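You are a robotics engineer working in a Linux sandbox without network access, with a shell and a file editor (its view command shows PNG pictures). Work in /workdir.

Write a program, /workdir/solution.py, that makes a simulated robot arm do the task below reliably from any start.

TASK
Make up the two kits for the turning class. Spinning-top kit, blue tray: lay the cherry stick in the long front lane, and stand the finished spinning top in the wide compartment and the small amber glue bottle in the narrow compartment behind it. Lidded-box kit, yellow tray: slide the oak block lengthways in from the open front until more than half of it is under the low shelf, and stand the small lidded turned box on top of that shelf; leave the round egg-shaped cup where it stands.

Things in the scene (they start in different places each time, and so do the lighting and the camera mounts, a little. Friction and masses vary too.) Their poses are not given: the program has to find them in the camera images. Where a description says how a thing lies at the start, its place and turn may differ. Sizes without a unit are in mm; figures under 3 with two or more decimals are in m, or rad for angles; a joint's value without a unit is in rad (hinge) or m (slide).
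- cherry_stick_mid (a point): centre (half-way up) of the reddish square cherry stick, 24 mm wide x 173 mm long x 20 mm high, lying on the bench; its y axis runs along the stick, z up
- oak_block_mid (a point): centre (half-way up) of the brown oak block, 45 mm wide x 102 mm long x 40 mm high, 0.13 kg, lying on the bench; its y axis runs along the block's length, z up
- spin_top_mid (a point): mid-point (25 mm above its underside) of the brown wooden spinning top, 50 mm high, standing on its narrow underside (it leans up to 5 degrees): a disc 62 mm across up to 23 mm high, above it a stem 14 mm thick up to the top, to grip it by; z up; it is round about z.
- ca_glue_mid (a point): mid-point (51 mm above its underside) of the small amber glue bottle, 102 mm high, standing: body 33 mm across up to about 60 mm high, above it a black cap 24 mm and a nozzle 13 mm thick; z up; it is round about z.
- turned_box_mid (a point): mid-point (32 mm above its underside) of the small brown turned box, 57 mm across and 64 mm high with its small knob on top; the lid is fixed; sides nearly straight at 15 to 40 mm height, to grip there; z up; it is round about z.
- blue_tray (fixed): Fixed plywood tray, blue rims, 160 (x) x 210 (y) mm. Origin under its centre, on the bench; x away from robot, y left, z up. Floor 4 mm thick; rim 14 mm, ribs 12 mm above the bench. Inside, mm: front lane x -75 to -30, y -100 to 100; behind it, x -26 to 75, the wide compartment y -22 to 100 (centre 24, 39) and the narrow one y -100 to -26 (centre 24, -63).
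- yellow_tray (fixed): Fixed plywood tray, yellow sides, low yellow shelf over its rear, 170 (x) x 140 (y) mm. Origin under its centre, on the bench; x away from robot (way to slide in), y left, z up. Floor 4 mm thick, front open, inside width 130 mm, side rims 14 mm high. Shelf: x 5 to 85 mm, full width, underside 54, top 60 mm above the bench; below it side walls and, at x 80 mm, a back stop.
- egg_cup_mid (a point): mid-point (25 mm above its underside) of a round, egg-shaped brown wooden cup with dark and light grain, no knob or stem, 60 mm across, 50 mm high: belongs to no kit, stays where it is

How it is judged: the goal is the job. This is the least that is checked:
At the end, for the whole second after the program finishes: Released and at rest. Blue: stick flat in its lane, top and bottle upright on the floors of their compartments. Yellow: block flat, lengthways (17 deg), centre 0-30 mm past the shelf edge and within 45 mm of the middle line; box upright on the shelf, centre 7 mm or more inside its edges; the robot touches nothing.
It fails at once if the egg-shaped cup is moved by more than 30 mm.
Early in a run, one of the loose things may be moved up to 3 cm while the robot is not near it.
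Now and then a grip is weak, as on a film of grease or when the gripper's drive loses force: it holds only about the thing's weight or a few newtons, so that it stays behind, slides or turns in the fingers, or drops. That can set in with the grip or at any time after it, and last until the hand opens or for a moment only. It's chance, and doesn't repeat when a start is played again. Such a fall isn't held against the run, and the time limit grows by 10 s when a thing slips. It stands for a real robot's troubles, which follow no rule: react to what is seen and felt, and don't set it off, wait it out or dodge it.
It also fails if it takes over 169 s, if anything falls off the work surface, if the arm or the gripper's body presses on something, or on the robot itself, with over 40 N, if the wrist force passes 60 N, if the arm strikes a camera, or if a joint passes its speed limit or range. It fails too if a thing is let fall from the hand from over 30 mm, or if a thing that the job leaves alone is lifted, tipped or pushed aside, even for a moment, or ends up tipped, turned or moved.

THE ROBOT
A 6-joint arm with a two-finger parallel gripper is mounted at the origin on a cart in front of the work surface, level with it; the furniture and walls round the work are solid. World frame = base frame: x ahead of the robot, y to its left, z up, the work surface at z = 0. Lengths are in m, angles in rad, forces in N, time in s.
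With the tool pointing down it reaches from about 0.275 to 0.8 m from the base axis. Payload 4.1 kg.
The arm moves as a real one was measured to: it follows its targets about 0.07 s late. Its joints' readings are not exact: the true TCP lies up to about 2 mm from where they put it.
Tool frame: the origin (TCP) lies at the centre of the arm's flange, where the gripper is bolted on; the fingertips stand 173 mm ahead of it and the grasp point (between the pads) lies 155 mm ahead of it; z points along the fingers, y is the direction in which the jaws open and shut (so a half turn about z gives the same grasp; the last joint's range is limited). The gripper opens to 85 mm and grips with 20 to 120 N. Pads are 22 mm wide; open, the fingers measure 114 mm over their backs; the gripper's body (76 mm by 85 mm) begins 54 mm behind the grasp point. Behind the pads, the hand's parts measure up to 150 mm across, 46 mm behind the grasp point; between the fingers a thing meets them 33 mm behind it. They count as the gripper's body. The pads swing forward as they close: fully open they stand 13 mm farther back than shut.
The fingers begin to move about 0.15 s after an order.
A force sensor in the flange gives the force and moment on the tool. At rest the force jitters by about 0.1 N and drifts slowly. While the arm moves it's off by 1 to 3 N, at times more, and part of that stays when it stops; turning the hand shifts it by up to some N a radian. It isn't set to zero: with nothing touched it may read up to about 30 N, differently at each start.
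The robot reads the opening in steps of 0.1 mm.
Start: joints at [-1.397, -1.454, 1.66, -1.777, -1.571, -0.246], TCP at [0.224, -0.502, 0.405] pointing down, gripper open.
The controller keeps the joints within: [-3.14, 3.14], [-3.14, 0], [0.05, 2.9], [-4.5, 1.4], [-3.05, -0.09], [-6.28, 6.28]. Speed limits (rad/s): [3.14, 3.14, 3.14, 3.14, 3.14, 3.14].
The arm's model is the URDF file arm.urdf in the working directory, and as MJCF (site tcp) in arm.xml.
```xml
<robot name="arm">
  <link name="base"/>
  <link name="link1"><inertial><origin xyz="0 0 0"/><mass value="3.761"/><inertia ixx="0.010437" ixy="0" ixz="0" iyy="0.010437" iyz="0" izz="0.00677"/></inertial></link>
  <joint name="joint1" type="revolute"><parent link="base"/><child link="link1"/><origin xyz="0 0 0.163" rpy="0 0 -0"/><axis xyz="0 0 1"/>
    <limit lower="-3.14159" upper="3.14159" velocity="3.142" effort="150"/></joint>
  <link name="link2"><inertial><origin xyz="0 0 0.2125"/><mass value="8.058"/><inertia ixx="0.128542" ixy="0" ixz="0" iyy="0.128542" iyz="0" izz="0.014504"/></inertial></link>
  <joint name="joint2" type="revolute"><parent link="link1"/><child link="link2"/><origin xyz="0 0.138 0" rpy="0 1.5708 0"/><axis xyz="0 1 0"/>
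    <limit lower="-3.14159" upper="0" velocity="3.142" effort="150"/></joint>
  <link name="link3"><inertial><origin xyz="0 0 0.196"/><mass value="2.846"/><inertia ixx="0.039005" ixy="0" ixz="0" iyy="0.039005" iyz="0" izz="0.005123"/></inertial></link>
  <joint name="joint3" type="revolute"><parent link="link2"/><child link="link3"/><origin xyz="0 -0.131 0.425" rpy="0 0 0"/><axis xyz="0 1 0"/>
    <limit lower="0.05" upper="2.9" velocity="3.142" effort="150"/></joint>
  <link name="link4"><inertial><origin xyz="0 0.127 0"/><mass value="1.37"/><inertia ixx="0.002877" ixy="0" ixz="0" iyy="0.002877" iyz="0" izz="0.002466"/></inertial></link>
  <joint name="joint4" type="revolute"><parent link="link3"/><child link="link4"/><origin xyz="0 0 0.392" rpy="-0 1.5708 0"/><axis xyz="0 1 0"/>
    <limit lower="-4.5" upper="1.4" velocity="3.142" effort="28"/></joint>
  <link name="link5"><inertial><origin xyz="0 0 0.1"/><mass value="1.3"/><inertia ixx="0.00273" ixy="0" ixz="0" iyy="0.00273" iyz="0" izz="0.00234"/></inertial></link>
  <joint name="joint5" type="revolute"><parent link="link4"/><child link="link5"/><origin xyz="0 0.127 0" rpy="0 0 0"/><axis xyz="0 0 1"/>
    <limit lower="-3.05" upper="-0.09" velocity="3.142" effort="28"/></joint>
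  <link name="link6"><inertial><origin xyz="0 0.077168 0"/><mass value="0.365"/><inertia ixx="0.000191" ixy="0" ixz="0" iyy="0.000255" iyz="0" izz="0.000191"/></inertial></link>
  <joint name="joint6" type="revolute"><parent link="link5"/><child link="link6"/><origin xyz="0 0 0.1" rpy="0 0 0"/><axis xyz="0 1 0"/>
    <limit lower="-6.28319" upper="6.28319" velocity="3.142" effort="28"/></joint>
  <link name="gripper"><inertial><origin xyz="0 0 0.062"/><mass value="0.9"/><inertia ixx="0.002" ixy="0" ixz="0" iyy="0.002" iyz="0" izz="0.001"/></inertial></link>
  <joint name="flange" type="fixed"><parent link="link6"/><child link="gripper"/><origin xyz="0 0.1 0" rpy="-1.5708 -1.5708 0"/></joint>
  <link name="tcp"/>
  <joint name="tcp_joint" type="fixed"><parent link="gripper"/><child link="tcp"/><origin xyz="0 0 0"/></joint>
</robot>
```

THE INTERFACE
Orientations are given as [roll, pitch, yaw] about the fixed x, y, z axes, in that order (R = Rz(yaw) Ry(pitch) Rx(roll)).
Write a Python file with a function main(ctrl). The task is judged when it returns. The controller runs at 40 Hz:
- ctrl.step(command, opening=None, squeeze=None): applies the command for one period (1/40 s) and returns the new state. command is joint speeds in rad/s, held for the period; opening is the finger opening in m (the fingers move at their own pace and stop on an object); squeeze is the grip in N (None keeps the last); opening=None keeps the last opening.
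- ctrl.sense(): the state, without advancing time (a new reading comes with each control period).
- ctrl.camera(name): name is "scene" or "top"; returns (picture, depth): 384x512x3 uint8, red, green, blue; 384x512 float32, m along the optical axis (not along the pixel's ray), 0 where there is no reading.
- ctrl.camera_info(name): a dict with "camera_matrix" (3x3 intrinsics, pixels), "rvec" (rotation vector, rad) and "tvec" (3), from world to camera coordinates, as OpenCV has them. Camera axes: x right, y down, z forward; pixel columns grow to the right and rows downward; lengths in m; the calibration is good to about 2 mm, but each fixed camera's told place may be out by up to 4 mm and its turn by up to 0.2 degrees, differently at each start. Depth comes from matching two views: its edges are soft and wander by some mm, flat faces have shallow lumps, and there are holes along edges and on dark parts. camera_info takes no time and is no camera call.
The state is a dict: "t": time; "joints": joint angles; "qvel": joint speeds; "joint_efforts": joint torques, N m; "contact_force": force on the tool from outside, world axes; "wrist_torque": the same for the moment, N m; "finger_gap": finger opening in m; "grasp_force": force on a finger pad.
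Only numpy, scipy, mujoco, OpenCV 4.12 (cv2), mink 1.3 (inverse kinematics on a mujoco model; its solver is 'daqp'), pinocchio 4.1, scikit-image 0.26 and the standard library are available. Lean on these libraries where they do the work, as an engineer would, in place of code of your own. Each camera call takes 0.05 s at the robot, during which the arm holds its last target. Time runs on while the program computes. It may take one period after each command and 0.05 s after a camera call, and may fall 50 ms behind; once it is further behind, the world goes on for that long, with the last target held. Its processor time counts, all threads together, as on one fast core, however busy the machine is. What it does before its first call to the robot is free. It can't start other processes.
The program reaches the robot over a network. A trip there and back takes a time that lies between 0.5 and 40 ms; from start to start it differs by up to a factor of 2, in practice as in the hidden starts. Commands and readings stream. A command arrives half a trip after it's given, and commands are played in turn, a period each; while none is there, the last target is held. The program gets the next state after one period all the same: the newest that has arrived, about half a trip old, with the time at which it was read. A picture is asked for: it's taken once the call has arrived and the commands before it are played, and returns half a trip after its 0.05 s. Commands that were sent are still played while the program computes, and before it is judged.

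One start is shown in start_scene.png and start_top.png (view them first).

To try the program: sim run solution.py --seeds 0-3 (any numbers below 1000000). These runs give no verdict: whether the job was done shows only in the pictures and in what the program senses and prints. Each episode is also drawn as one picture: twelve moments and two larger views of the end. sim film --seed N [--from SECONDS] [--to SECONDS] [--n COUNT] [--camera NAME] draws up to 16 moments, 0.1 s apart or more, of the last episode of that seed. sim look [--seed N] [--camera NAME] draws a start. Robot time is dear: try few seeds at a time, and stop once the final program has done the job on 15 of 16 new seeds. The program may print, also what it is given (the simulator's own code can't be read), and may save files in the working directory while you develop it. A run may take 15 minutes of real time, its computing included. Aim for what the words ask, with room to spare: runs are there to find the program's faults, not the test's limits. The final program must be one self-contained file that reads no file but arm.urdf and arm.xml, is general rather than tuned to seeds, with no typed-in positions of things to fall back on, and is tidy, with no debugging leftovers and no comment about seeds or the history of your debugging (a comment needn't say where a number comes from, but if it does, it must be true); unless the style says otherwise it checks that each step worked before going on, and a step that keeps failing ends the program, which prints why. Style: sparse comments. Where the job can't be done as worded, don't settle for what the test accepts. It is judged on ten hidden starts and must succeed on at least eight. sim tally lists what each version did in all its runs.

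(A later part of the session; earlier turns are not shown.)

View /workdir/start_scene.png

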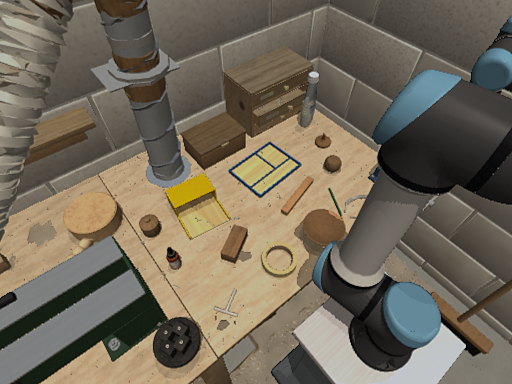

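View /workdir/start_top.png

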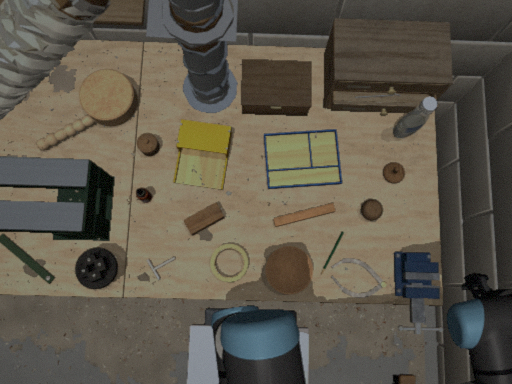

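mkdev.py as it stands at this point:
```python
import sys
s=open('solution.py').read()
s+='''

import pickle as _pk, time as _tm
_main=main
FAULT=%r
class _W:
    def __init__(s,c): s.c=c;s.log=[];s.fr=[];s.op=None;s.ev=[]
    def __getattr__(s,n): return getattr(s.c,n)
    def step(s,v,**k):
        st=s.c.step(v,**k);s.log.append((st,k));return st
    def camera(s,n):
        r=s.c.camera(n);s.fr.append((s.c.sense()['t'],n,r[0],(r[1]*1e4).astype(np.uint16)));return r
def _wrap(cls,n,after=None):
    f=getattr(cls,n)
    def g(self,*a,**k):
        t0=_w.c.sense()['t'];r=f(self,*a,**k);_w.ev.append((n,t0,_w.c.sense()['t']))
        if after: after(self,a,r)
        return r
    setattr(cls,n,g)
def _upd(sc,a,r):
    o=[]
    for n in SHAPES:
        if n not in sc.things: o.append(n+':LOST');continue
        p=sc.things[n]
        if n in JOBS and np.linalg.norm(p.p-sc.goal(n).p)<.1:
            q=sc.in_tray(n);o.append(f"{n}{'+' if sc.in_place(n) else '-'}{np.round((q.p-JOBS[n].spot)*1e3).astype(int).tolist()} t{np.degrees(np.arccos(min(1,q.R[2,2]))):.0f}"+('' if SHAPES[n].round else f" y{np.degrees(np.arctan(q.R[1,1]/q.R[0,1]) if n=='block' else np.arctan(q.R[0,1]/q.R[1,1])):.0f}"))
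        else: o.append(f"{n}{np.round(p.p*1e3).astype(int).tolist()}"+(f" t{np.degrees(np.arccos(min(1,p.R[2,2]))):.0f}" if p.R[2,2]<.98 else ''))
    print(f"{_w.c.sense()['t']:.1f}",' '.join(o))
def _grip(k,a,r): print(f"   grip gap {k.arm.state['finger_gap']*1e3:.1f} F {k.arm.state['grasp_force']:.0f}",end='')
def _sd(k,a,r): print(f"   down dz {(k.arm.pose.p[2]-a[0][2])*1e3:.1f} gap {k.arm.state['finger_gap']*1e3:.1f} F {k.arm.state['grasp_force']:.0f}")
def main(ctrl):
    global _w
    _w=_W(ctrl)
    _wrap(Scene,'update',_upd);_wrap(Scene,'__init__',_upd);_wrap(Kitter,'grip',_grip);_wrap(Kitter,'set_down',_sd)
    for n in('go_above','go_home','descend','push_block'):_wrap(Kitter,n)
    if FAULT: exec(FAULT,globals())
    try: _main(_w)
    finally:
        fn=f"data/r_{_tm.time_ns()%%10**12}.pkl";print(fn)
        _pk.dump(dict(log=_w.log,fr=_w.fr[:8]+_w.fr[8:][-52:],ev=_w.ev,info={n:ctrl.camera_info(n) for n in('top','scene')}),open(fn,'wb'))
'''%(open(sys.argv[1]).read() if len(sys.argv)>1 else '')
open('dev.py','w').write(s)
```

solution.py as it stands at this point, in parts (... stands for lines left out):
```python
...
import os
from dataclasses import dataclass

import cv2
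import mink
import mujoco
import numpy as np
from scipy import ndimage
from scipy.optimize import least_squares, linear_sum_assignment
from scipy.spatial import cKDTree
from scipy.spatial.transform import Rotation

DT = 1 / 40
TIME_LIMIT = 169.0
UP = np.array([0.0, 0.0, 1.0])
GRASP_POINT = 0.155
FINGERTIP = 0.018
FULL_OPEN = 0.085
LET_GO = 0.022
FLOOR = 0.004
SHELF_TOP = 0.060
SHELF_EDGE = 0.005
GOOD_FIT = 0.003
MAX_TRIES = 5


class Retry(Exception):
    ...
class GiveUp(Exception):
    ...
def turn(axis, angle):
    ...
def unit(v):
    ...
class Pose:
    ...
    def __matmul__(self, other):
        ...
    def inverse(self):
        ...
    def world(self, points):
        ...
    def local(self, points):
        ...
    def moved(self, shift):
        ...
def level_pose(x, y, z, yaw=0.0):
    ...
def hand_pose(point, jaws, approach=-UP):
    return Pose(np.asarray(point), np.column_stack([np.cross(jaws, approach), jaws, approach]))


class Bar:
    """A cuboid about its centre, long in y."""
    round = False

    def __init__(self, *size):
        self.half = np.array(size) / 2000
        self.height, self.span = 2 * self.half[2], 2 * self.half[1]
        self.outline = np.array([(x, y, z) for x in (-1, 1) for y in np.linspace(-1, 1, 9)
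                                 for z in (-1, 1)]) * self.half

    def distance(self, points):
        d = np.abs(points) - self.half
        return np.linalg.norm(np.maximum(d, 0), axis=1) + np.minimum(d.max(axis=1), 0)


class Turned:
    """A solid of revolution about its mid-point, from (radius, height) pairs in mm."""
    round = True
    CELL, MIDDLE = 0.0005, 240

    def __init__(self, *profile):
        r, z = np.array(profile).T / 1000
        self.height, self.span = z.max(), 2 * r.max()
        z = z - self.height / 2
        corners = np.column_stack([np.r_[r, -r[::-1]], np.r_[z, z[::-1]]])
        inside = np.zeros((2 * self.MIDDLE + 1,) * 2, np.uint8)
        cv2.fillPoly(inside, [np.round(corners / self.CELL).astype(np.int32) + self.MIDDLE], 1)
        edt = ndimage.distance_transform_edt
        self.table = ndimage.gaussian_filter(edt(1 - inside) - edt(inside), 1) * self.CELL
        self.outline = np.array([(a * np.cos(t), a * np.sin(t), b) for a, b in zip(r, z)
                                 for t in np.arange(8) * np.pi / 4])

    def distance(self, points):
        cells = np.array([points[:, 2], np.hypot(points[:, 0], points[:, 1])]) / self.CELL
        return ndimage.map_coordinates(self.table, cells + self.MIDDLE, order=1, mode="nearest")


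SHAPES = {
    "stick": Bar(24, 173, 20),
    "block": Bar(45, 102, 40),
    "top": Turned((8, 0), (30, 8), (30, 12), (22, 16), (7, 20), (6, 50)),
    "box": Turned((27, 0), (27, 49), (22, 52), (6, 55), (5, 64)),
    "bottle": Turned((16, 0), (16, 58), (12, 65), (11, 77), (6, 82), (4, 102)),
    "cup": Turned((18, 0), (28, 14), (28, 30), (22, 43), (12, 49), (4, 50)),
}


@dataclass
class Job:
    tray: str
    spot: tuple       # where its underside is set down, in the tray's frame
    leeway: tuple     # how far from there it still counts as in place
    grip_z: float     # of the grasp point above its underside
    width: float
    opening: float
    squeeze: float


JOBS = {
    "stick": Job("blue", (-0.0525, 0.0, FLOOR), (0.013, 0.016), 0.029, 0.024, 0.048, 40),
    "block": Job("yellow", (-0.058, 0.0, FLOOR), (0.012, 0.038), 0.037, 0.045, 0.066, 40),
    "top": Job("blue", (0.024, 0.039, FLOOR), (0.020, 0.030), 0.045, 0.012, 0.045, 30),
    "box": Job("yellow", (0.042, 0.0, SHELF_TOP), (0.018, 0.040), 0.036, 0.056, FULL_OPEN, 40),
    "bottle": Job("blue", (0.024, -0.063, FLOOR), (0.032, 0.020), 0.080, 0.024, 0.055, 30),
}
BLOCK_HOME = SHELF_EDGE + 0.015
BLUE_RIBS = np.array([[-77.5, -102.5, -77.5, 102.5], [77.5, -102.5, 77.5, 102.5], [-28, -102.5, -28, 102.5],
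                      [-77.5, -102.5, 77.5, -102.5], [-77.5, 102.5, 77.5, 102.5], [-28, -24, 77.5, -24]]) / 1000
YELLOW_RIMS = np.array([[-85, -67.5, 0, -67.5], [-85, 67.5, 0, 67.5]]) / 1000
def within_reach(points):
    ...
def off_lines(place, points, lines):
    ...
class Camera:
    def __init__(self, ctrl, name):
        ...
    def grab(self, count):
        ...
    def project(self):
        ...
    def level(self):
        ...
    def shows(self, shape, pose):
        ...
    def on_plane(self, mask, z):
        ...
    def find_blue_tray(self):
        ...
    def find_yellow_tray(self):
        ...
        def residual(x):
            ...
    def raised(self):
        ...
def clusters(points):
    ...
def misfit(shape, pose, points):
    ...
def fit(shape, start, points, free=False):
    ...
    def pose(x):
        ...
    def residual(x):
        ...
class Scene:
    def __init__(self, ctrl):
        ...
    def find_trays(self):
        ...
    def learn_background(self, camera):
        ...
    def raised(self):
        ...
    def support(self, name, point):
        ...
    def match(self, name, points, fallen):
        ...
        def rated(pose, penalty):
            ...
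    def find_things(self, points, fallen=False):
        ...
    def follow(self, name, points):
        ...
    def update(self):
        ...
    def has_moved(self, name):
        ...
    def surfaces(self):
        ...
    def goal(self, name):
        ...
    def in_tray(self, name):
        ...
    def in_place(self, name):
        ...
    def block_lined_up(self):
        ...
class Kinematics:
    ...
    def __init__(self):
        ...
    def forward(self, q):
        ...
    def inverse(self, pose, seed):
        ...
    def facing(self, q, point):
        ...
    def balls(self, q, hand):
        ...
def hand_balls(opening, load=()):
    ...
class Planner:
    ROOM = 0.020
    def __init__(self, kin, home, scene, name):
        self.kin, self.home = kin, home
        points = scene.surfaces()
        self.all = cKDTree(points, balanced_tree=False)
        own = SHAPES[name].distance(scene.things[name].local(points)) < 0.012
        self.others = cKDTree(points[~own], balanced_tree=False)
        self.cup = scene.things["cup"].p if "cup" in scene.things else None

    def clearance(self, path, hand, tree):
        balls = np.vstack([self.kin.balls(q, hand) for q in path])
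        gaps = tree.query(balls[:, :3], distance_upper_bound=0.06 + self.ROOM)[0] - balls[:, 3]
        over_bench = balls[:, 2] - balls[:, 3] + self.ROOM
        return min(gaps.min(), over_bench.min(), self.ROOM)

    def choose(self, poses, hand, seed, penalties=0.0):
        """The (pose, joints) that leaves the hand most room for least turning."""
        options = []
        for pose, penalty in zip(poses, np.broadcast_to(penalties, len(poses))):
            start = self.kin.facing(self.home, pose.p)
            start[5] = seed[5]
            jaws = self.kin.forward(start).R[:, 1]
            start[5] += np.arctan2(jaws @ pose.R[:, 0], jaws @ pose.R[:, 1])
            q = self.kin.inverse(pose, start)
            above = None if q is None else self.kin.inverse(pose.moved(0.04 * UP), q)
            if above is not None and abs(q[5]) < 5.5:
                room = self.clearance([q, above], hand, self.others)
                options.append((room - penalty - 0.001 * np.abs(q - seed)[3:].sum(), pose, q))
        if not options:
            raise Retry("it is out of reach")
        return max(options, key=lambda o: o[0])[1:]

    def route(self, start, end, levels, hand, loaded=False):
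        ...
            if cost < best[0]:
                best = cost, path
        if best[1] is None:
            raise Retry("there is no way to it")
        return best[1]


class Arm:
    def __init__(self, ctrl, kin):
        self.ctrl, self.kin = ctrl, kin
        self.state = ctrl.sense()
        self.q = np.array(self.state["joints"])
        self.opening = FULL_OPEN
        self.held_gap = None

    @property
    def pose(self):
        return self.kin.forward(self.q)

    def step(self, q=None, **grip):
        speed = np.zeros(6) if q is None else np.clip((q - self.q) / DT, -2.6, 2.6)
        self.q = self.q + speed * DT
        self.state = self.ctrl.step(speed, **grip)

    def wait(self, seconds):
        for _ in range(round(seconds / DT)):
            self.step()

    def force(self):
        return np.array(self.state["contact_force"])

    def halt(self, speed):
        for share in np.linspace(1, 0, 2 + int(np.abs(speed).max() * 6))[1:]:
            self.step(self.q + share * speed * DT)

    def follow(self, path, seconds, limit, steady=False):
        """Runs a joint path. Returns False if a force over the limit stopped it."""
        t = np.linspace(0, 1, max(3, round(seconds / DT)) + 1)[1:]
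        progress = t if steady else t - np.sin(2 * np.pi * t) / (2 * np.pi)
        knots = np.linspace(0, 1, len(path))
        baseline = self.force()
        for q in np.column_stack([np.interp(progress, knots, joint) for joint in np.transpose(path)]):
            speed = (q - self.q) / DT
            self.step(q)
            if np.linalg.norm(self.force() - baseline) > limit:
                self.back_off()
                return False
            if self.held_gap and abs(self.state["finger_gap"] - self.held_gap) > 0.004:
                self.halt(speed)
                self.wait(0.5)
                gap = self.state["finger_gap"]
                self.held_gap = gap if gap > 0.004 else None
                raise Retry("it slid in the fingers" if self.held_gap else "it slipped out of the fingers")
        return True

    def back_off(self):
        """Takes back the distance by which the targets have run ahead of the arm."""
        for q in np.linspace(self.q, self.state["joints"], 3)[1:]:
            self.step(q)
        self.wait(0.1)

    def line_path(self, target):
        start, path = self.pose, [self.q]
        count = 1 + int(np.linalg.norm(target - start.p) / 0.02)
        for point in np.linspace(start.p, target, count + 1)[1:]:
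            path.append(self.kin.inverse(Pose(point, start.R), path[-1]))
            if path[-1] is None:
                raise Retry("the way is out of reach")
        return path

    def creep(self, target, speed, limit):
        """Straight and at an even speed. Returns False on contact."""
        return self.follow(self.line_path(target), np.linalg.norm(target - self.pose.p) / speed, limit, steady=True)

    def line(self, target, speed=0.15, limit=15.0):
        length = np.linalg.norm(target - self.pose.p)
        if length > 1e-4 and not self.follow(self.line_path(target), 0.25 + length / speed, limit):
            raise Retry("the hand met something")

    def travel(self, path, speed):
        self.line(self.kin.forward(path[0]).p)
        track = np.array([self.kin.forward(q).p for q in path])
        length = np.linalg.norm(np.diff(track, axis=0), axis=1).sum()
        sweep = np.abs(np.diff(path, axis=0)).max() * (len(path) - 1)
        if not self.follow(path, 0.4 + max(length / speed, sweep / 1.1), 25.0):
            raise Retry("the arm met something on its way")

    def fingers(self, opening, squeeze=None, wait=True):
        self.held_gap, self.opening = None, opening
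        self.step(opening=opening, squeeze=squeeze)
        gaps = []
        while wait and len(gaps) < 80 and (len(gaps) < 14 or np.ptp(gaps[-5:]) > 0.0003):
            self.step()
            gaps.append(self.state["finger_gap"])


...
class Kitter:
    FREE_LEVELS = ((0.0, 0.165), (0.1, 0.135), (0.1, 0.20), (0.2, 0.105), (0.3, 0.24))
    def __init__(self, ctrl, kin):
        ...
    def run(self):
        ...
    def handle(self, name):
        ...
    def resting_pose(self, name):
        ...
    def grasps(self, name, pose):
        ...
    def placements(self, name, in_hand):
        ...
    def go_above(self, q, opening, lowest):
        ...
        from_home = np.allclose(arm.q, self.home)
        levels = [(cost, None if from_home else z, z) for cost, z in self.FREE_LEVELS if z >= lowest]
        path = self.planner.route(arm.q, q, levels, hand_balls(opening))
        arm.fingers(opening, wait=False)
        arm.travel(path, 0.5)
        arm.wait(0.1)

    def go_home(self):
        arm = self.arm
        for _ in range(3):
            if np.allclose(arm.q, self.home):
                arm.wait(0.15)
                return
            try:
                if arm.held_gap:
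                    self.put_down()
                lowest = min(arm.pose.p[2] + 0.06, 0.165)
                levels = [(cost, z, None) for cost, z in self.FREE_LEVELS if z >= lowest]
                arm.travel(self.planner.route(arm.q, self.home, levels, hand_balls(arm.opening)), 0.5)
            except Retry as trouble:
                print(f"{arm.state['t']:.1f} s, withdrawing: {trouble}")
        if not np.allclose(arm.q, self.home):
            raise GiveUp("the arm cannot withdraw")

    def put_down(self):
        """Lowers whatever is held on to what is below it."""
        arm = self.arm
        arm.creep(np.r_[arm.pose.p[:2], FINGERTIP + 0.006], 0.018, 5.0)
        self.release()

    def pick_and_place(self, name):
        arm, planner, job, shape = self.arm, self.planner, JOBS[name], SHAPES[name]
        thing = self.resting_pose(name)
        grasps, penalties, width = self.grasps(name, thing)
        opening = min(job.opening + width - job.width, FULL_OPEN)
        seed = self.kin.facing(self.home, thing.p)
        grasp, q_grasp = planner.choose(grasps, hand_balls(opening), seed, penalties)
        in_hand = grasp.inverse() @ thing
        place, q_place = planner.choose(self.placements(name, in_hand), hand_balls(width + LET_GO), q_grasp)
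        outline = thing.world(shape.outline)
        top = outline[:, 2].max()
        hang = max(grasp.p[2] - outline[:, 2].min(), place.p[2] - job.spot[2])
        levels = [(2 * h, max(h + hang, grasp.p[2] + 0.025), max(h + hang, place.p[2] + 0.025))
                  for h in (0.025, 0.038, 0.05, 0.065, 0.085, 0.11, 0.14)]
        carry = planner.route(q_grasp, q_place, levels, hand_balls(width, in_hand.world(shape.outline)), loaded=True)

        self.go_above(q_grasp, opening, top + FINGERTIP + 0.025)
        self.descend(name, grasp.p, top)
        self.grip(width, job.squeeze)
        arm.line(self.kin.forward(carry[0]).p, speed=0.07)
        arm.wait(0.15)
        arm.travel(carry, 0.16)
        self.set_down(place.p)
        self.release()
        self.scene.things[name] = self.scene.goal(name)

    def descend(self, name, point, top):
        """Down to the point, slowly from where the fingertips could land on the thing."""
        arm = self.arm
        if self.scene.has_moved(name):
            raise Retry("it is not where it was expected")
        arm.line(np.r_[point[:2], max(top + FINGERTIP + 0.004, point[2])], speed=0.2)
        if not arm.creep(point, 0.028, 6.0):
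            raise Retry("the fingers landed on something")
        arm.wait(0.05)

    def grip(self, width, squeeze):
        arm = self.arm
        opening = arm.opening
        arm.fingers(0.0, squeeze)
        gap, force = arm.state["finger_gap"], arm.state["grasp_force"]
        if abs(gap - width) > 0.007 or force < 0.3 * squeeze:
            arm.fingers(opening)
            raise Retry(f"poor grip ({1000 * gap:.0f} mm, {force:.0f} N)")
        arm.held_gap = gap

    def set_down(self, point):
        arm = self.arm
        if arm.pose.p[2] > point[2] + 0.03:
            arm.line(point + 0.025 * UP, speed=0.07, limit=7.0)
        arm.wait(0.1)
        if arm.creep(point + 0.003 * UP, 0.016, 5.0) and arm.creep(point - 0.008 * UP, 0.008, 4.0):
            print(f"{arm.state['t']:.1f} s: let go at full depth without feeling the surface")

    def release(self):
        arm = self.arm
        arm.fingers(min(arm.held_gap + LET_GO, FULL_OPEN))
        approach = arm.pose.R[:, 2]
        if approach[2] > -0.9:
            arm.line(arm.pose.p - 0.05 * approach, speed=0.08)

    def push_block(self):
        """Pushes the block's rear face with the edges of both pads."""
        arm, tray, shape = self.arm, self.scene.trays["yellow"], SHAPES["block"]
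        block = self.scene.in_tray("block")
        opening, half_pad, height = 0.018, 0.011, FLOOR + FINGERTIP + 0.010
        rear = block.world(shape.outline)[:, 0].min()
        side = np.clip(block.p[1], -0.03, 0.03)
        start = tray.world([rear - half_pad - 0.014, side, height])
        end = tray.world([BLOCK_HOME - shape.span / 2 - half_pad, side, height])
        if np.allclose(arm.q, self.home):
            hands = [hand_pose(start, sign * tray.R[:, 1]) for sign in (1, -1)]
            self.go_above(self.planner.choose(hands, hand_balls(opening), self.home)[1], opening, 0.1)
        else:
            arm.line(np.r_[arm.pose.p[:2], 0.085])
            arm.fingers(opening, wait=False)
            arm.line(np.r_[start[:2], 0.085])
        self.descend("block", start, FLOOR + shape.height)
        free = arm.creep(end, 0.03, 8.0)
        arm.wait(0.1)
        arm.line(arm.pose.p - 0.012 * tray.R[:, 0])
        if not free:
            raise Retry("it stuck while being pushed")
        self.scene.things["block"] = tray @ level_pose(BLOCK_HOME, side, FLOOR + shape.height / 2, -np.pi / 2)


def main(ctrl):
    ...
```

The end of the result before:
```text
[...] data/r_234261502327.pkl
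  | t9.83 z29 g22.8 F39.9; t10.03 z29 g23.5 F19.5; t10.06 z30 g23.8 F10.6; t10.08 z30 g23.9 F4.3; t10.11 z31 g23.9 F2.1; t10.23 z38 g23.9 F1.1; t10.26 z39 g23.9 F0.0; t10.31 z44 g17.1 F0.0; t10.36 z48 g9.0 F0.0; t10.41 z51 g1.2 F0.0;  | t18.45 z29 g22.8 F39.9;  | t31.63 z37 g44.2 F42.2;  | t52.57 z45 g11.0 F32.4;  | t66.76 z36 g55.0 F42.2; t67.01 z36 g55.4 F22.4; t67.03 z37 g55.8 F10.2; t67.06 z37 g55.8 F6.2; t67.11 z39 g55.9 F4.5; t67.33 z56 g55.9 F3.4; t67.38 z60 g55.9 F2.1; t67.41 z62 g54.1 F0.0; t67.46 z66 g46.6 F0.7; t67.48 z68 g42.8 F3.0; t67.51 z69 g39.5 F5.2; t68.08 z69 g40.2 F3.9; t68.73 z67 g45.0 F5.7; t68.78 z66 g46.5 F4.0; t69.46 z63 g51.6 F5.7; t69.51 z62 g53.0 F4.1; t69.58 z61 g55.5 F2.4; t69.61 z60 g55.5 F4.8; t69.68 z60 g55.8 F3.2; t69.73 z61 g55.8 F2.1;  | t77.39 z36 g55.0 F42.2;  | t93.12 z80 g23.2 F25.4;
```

```bash
cd /workdir; python3 - <<'E'
s=open('solution.py').read()
def rep(a,b):
    global s
    assert s.count(a)==1,(s.count(a),a)
    s=s.replace(a,b)
def between(a,b,new):
    global s
    i=s.index(a);j=s.index(b,i);s=s[:i]+new+s[j:]
rep("LET_GO = 0.022\n","OVERCLOSE = 0.010\n")
rep('''    opening: float
    squeeze: float
''','''    opening: float    # to take it
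    let_go: float     # how much wider than the thing, to leave it
    squeeze: float
''')
rep("0.029, 0.024, 0.048, 40","0.0295, 0.024, 0.048, 0.007, 40")
rep("0.045, 0.066, 40","0.045, 0.066, 0.022, 40")
rep("0.012, 0.045, 30","0.012, 0.045, 0.022, 30")
rep("FULL_OPEN, 40","FULL_OPEN, 0.022, 40")
rep("0.024, 0.055, 30","0.024, 0.055, 0.022, 30")
rep('''        self.others = cKDTree(points[~own], balanced_tree=False)
''','''        self.others = cKDTree(points[~own], balanced_tree=False)
        self.floor_plan = cKDTree(points[~own & (points[:, 2] < 0.25), :2], balanced_tree=False)
''')
rep('''    def choose(self''','''    def free_below(self, points):
        return self.floor_plan.query(points[:, :2])[0].min() > 0.020

    def choose(self''')
between("class Arm:","    def back_off",'''class Arm:
    def __init__(self, ctrl, kin):
        self.ctrl, self.kin = ctrl, kin
        self.state = ctrl.sense()
        self.q = np.array(self.state["joints"])
        self.unloaded = self.force()
        self.opening = FULL_OPEN
        self.firm = None          # (gap, force) of the present grip when it was taken
        self.weakened = False

    @property
    def pose(self):
        return self.kin.forward(self.q)

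    def step(self, q=None, **grip):
        speed = np.zeros(6) if q is None else np.clip((q - self.q) / DT, -2.6, 2.6)
        self.q = self.q + speed * DT
        self.state = self.ctrl.step(speed, **grip)
        if self.firm and self.state["grasp_force"] < 0.75 * self.firm[1]:
            self.weakened = True

    def wait(self, seconds):
        for _ in range(round(seconds / DT)):
            self.step()

    def force(self):
        return np.array(self.state["contact_force"])

    def holds_something(self):
        return self.state["finger_gap"] > self.opening + 0.002

    def follow(self, path, seconds, limit, steady=False, can_stop=None):
        """Runs a joint path. Returns False if a force over the limit stopped it.

        With can_stop the grip is watched: the arm brakes if the load is lost, or if the grip
        fails where can_stop(joints) allows the load to be put down.
        """
        t = np.linspace(0, 1, max(3, round(seconds / DT)) + 1)
        progress = t if steady else t - np.sin(2 * np.pi * t) / (2 * np.pi)
        along = make_interp_spline(np.linspace(0, 1, len(path)), path, k=1)
        baseline = self.force()
        for before, now in zip(progress, progress[1:]):
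            self.step(along(now))
            if np.linalg.norm(self.force() - baseline) > limit:
                relieved = np.linalg.norm(self.force() - self.unloaded) < np.linalg.norm(baseline - self.unloaded)
                if steady or not relieved:
                    self.back_off()
                    return False
            if can_stop:
                lost = abs(self.state["finger_gap"] - self.firm[0]) > 0.004
                failing = self.state["grasp_force"] < self.firm[1] / 3
                brake = np.minimum(now + (now - before) * np.cumsum(np.linspace(0.9, 0.1, 9)), 1)
                if lost or (failing and can_stop(along(brake[-1]))):
                    for q in along(brake):
                        self.step(q)
                    raise Retry("it slipped in the fingers" if lost else "the grip went weak")
        return True

''')
between("    def line(self","    def fingers(",'''    def line(self, target, speed=0.15, limit=15.0, can_stop=None):
        length = np.linalg.norm(target - self.pose.p)
        if length > 1e-4 and not self.follow(self.line_path(target), 0.25 + length / speed, limit, can_stop=can_stop):
            raise Retry("the hand met something")

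    def travel(self, path, speed, can_stop=None):
        track = np.array([self.kin.forward(q).p for q in path])
        self.line(track[0])
        length = np.linalg.norm(np.diff(track, axis=0), axis=1).sum()
        sweep = np.abs(np.diff(path, axis=0)).max() * (len(path) - 1)
        if not self.follow(path, 0.4 + max(length / speed, sweep / 1.1), 22.0, can_stop=can_stop):
            raise Retry("the arm met something on its way")

''')
rep("self.held_gap, self.opening = None, opening","self.firm, self.weakened, self.opening = None, False, opening")
rep("from scipy.optimize","from scipy.interpolate import make_interp_spline\nfrom scipy.optimize")
between("    def go_home(","    def descend(",'''    def go_home(self):
        arm = self.arm
        for _ in range(3):
            try:
                if not np.allclose(arm.q, self.home):
                    lowest = min(arm.pose.p[2] + 0.06, 0.165)
                    levels = [(cost, z, None) for cost, z in self.FREE_LEVELS if z >= lowest]
                    arm.travel(self.planner.route(arm.q, self.home, levels, hand_balls(arm.opening)), 0.5)
                arm.wait(0.15)
                return
            except Retry as trouble:
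                print(f"{arm.state['t']:.1f} s, withdrawing: {trouble}")
                arm.fingers(max(arm.state["finger_gap"] - 0.003, 0.0))
        raise GiveUp("the arm cannot withdraw")

    def pick_and_place(self, name):
        arm, planner, job, shape = self.arm, self.planner, JOBS[name], SHAPES[name]
        thing = self.resting_pose(name)
        grasps, penalties, width = self.grasps(name, thing)
        opening = min(job.opening + width - job.width, FULL_OPEN)
        seed = self.kin.facing(self.home, thing.p)
        grasp, q_grasp = planner.choose(grasps, hand_balls(opening), seed, penalties)
        in_hand = grasp.inverse() @ thing
        load = in_hand.world(shape.outline)
        place, q_place = planner.choose(self.placements(name, in_hand), hand_balls(width + job.let_go), q_grasp)
        bottom, top = np.percentile(grasp.world(load)[:, 2], [0, 100])
        hang = max(grasp.p[2] - bottom, place.p[2] - job.spot[2])
        levels = [(2 * h, max(h + hang, grasp.p[2] + 0.025), max(h + hang, place.p[2] + 0.025))
                  for h in (0.025, 0.038, 0.05, 0.065, 0.085, 0.11, 0.14)]
        carry = planner.route(q_grasp, q_place, levels, hand_balls(width, load), loaded=True)

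        self.go_above(q_grasp, opening, top + FINGERTIP + 0.025)
        self.descend(name, grasp.p, top)
        self.grip(width, job.squeeze)
        try:
            arm.line(self.kin.forward(carry[0]).p, speed=0.06, can_stop=lambda q: True)
            arm.travel(carry, 0.16, can_stop=lambda q: planner.free_below(self.kin.forward(q).world(load)))
            # A height taken from the cameras is less sure than that of a thing standing on a known surface.
            self.set_down(place.p, 0.0015 if thing.R[2, 2] > 0.999 else 0.005)
        except Retry:
            self.put_down(name, load)
            raise
        self.release(job)
        self.scene.things[name] = self.scene.goal(name)

''')
between("    def grip(","    def push_block",'''    def grip(self, width, squeeze):
        arm = self.arm
        opening = arm.opening
        # Not to zero: if the thing slipped out, the pads would swing forward on to it.
        arm.fingers(width - OVERCLOSE, squeeze)
        gap, force = arm.state["finger_gap"], arm.state["grasp_force"]
        if abs(gap - width) > 0.007 or force < squeeze / 3:
            arm.fingers(opening)
            raise Retry(f"poor grip ({1000 * gap:.0f} mm, {force:.0f} N)")
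        arm.firm = gap, force

    def set_down(self, point, overtravel):
        arm = self.arm
        margin = 0.036 if arm.weakened else 0.025
        if arm.pose.p[2] > point[2] + margin + 0.005:
            arm.line(point + margin * UP, speed=0.06, limit=7.0)
        arm.wait(0.1)
        if arm.creep(point + 0.003 * UP, 0.016, 5.0):
            arm.creep(point - overtravel * UP, 0.008, 4.0)
        if not arm.holds_something():
            raise Retry("it slipped out of the fingers")

    def put_down(self, name, load):
        """Lowers the load, if it is still held, on to whatever is below it."""
        arm = self.arm
        if arm.holds_something():
            points = arm.pose.world(load)
            height = points[:, 2].min() - self.scene.support(name, points.mean(axis=0))
            arm.creep(arm.pose.p - (height + 0.001) * UP, 0.02, 5.0)
        if arm.holds_something():
            self.release(JOBS[name])
        else:
            arm.firm = None

    def release(self, job):
        arm = self.arm
        arm.fingers(min(arm.state["finger_gap"] + job.let_go, FULL_OPEN))
        approach = arm.pose.R[:, 2]
        if approach[2] > -0.9:
            arm.line(arm.pose.p - 0.05 * approach, speed=0.08)

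''')
rep('''        arm.line(np.r_[point[:2], max(top''','''        arm.unloaded = arm.force()
        arm.line(np.r_[point[:2], max(top''')
open('solution.py','w').write(s)
s=open('mkdev.py').read()
s=s.replace("def _grip(k,a,r): print(f\"   grip gap {k.arm.state['finger_gap']*1e3:.1f} F {k.arm.state['grasp_force']:.0f}\",end='')","def _grip(k,a,r): print(f\"   grip gap {k.arm.state['finger_gap']*1e3:.1f} F {k.arm.state['grasp_force']:.0f} \",end='')")
open('mkdev.py','w').write(s)
E
rm data/r_*; python3 mkdev.py; sim run dev.py --seeds 7-10
```

```text
seed 7: ran (81.02 s, 1.84 s of it while the program computed)
  peaks (forces smoothed over 0.04 s; joint_speed as a share of its limit): {'wrist_N': 13.24, 'joint_speed': 0.56}
  printed:
    1.4 stick[435, 107, 10] block[439, -171, 20] top[396, 235, 25] box[579, 316, 32] bottle[428, -343, 51] cup[584, -299, 25]
       grip gap 22.8 F 40    down dz 0.3 gap 22.8 F 39
    15.4 stick+[-4, 1, 10] t0 y-0 block[439, -170, 20] top[396, 236, 25] box[603, 324, 32] bottle[428, -343, 51] cup[584, -299, 25]
       grip gap 44.8 F 39    down dz 0.5 gap 44.6 F 40
    35.7 stick+[-5, -1, 10] t0 y-0 block+[72, 3, 20] t0 y1 top[396, 235, 25] box[603, 324, 32] bottle[428, -343, 51] cup[584, -299, 25]
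       grip gap 11.0 F 29    down dz -0.2 gap 11.0 F 29
    51.7 stick+[-5, 2, 10] t0 y-0 block+[72, 3, 20] t0 y1 top+[-2, -3, 25] t6 box[602, 326, 32] bottle[428, -343, 51] cup[584, -299, 25]
       grip gap 55.1 F 42    down dz 0.4 gap 55.1 F 42
    66.9 stick+[-5, -1, 10] t0 y0 block+[72, 4, 20] t0 y2 top+[-2, -1, 25] t5 box+[-7, -3, 32] t0 bottle[429, -343, 51] cup[584, -298, 25]
       grip gap 23.8 F 25    down dz 0.1 gap 23.4 F 26
    79.6 stick+[-5, 0, 10] t0 y-0 block+[73, 3, 20] t0 y1 top+[-2, -2, 25] t6 box+[-7, -2, 32] t0 bottle+[-3, -2, 51] t0 cup[585, -298, 25]
    Both kits are made up.
    data/r_627757900340.pkl
seed 8: ran (86.98 s, 2.14 s of it while the program computed)
  peaks (forces smoothed over 0.04 s; joint_speed as a share of its limit): {'wrist_N': 12.77, 'joint_speed': 0.54}
  printed:
    1.5 stick[464, 119, 10] block[424, -139, 20] top[554, -365, 24] box[413, -348, 32] bottle[606, 380, 51] cup[412, 281, 25]
    4.6 s, stick: it is not where it was expected
    8.1 stick[481, 124, 10] block-[-93, -35, 16] t0 y-84 top[554, -364, 25] box[413, -347, 32] bottle[606, 381, 51] cup[413, 282, 25]
       grip gap 22.8 F 40    down dz 0.3 gap 22.8 F 40
    21.8 stick+[0, 0, 10] t0 y-1 block[424, -139, 20] top[554, -364, 24] box[414, -347, 32] bottle[605, 380, 51] cup[412, 282, 25]
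       grip gap 44.2 F 41    down dz 0.4 gap 44.2 F 41
    40.8 stick+[-1, -1, 10] t0 y-1 block+[77, 1, 20] t0 y1 top[554, -364, 24] box[413, -348, 32] bottle[605, 380, 51] cup[413, 282, 25]
       grip gap 10.9 F 29    down dz 0.3 gap 10.8 F 29
    56.8 stick+[-1, -1, 10] t0 y-1 block+[78, 1, 20] t0 y0 top+[1, -1, 24] t3 box[413, -347, 32] bottle[605, 380, 51] cup[413, 282, 25]
       grip gap 54.9 F 41    down dz 0.5 gap 54.9 F 42
    70.1 stick+[-1, 0, 10] t0 y-1 block+[77, 1, 20] t0 y0 top+[0, -1, 24] t4 box+[-1, -1, 32] t0 bottle[605, 380, 51] cup[413, 282, 25]
       grip gap 23.5 F 26    down dz 0.0 gap 23.5 F 26
    85.6 stick+[-1, -1, 10] t0 y-1 block+[76, 2, 20] t0 y1 top+[0, -1, 24] t3 box+[-1, -2, 32] t0 bottle+[-1, 1, 51] t0 cup[413, 282, 25]
    Both kits are made up.
    data/r_631917152094.pkl
seed 9: ran (87.04 s, 2.05 s of it while the program computed)
  peaks (forces smoothed over 0.04 s; joint_speed as a share of its limit): {'wrist_N': 10.82, 'joint_speed': 0.59}
  printed:
    1.7 stick[479, -187, 10] block[467, 48, 20] top[517, -309, 23] box[596, -327, 32] bottle[420, 278, 51] cup[654, 297, 25]
    3.8 s, stick: it is not where it was expected
    6.5 stick[479, -188, 10] block[467, 48, 20] top[500, -290, 25] box[595, -326, 32] bottle[420, 278, 51] cup[655, 297, 25]
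       grip gap 22.8 F 40    down dz 0.3 gap 22.8 F 40
    18.8 stick+[-2, 2, 10] t0 y-1 block[467, 49, 20] top[504, -289, 24] box[596, -326, 32] bottle[420, 277, 51] cup[654, 297, 25]
       grip gap 44.2 F 42    down dz 0.6 gap 44.2 F 42
    40.8 stick+[-2, 0, 10] t0 y-1 block+[76, 2, 20] t0 y2 top[504, -290, 24] box[596, -327, 32] bottle[420, 278, 51] cup[654, 297, 25]
       grip gap 10.9 F 29    down dz 0.3 gap 10.9 F 29
    54.0 stick+[-2, 2, 10] t0 y-1 block+[76, 2, 20] t0 y2 top+[0, 0, 24] t4 box[597, -326, 32] bottle[420, 278, 51] cup[654, 296, 25]
       grip gap 55.0 F 43    down dz 0.4 gap 55.0 F 42
    69.0 stick+[-1, 1, 10] t0 y-1 block+[76, 2, 20] t0 y1 top+[-1, 1, 24] t4 box+[-2, -2, 32] t0 bottle[420, 278, 51] cup[654, 297, 25]
       grip gap 23.5 F 25    down dz 0.1 gap 23.5 F 26
    85.6 stick+[-2, 1, 10] t0 y-1 block+[76, 2, 20] t0 y1 top+[0, 0, 24] t3 box+[-2, -2, 32] t0 bottle+[-2, -1, 51] t0 cup[654, 297, 25]
    Both kits are made up.
    data/r_626875072277.pkl
seed 10: ran (78.76 s, 1.54 s of it while the program computed)
  peaks (forces smoothed over 0.04 s; joint_speed as a share of its limit): {'wrist_N': 12.27, 'joint_speed': 0.6}
  printed:
    1.3 stick[436, -134, 10] block[450, 59, 20] top[627, 280, 25] box[448, -399, 32] bottle[637, -289, 51] cup[439, 257, 25]
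       grip gap 22.8 F 40    down dz 0.3 gap 22.8 F 39
    15.3 stick+[-1, 1, 10] t0 y0 block[450, 58, 20] top[627, 280, 25] box[434, -391, 32] bottle[637, -290, 51] cup[439, 256, 25]
       grip gap 44.2 F 42    down dz 0.5 gap 44.2 F 42
    37.2 stick+[-1, -1, 10] t0 y-0 block+[76, -1, 20] t0 y2 top[627, 280, 25] box[434, -390, 32] bottle[637, -289, 51] cup[439, 257, 25]
       grip gap 10.6 F 29    down dz 5.4 gap 9.8 F 29
    50.2 stick+[-1, -1, 10] t0 y-0 block+[75, -3, 20] t0 y-0 top+[0, -2, 24] t7 box[434, -390, 32] bottle[638, -289, 51] cup[439, 257, 25]
       grip gap 55.1 F 41    down dz 0.7 gap 55.1 F 42
    63.4 stick+[-1, 0, 10] t0 y0 block+[76, -2, 20] t0 y2 top+[0, -1, 24] t7 box+[-3, -3, 32] t0 bottle[637, -289, 51] cup[439, 256, 25]
       grip gap 23.8 F 26    down dz -0.1 gap 23.8 F 26
    77.3 stick+[-1, -2, 10] t0 y-0 block+[76, -2, 20] t0 y1 top+[0, -2, 25] t7 box+[-3, -2, 32] t0 bottle+[-2, 0, 51] t0 cup[439, 256, 25]
    Both kits are made up.
    data/r_613050611238.pkl
seed 7 drawn, picture: /workdir/pics/film_22_7.png
seed 8 drawn, picture: /workdir/pics/film_22_8.png
seed 9 drawn, picture: /workdir/pics/film_22_9.png
seed 10 drawn, picture: /workdir/pics/film_22_10.png
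4 run
```

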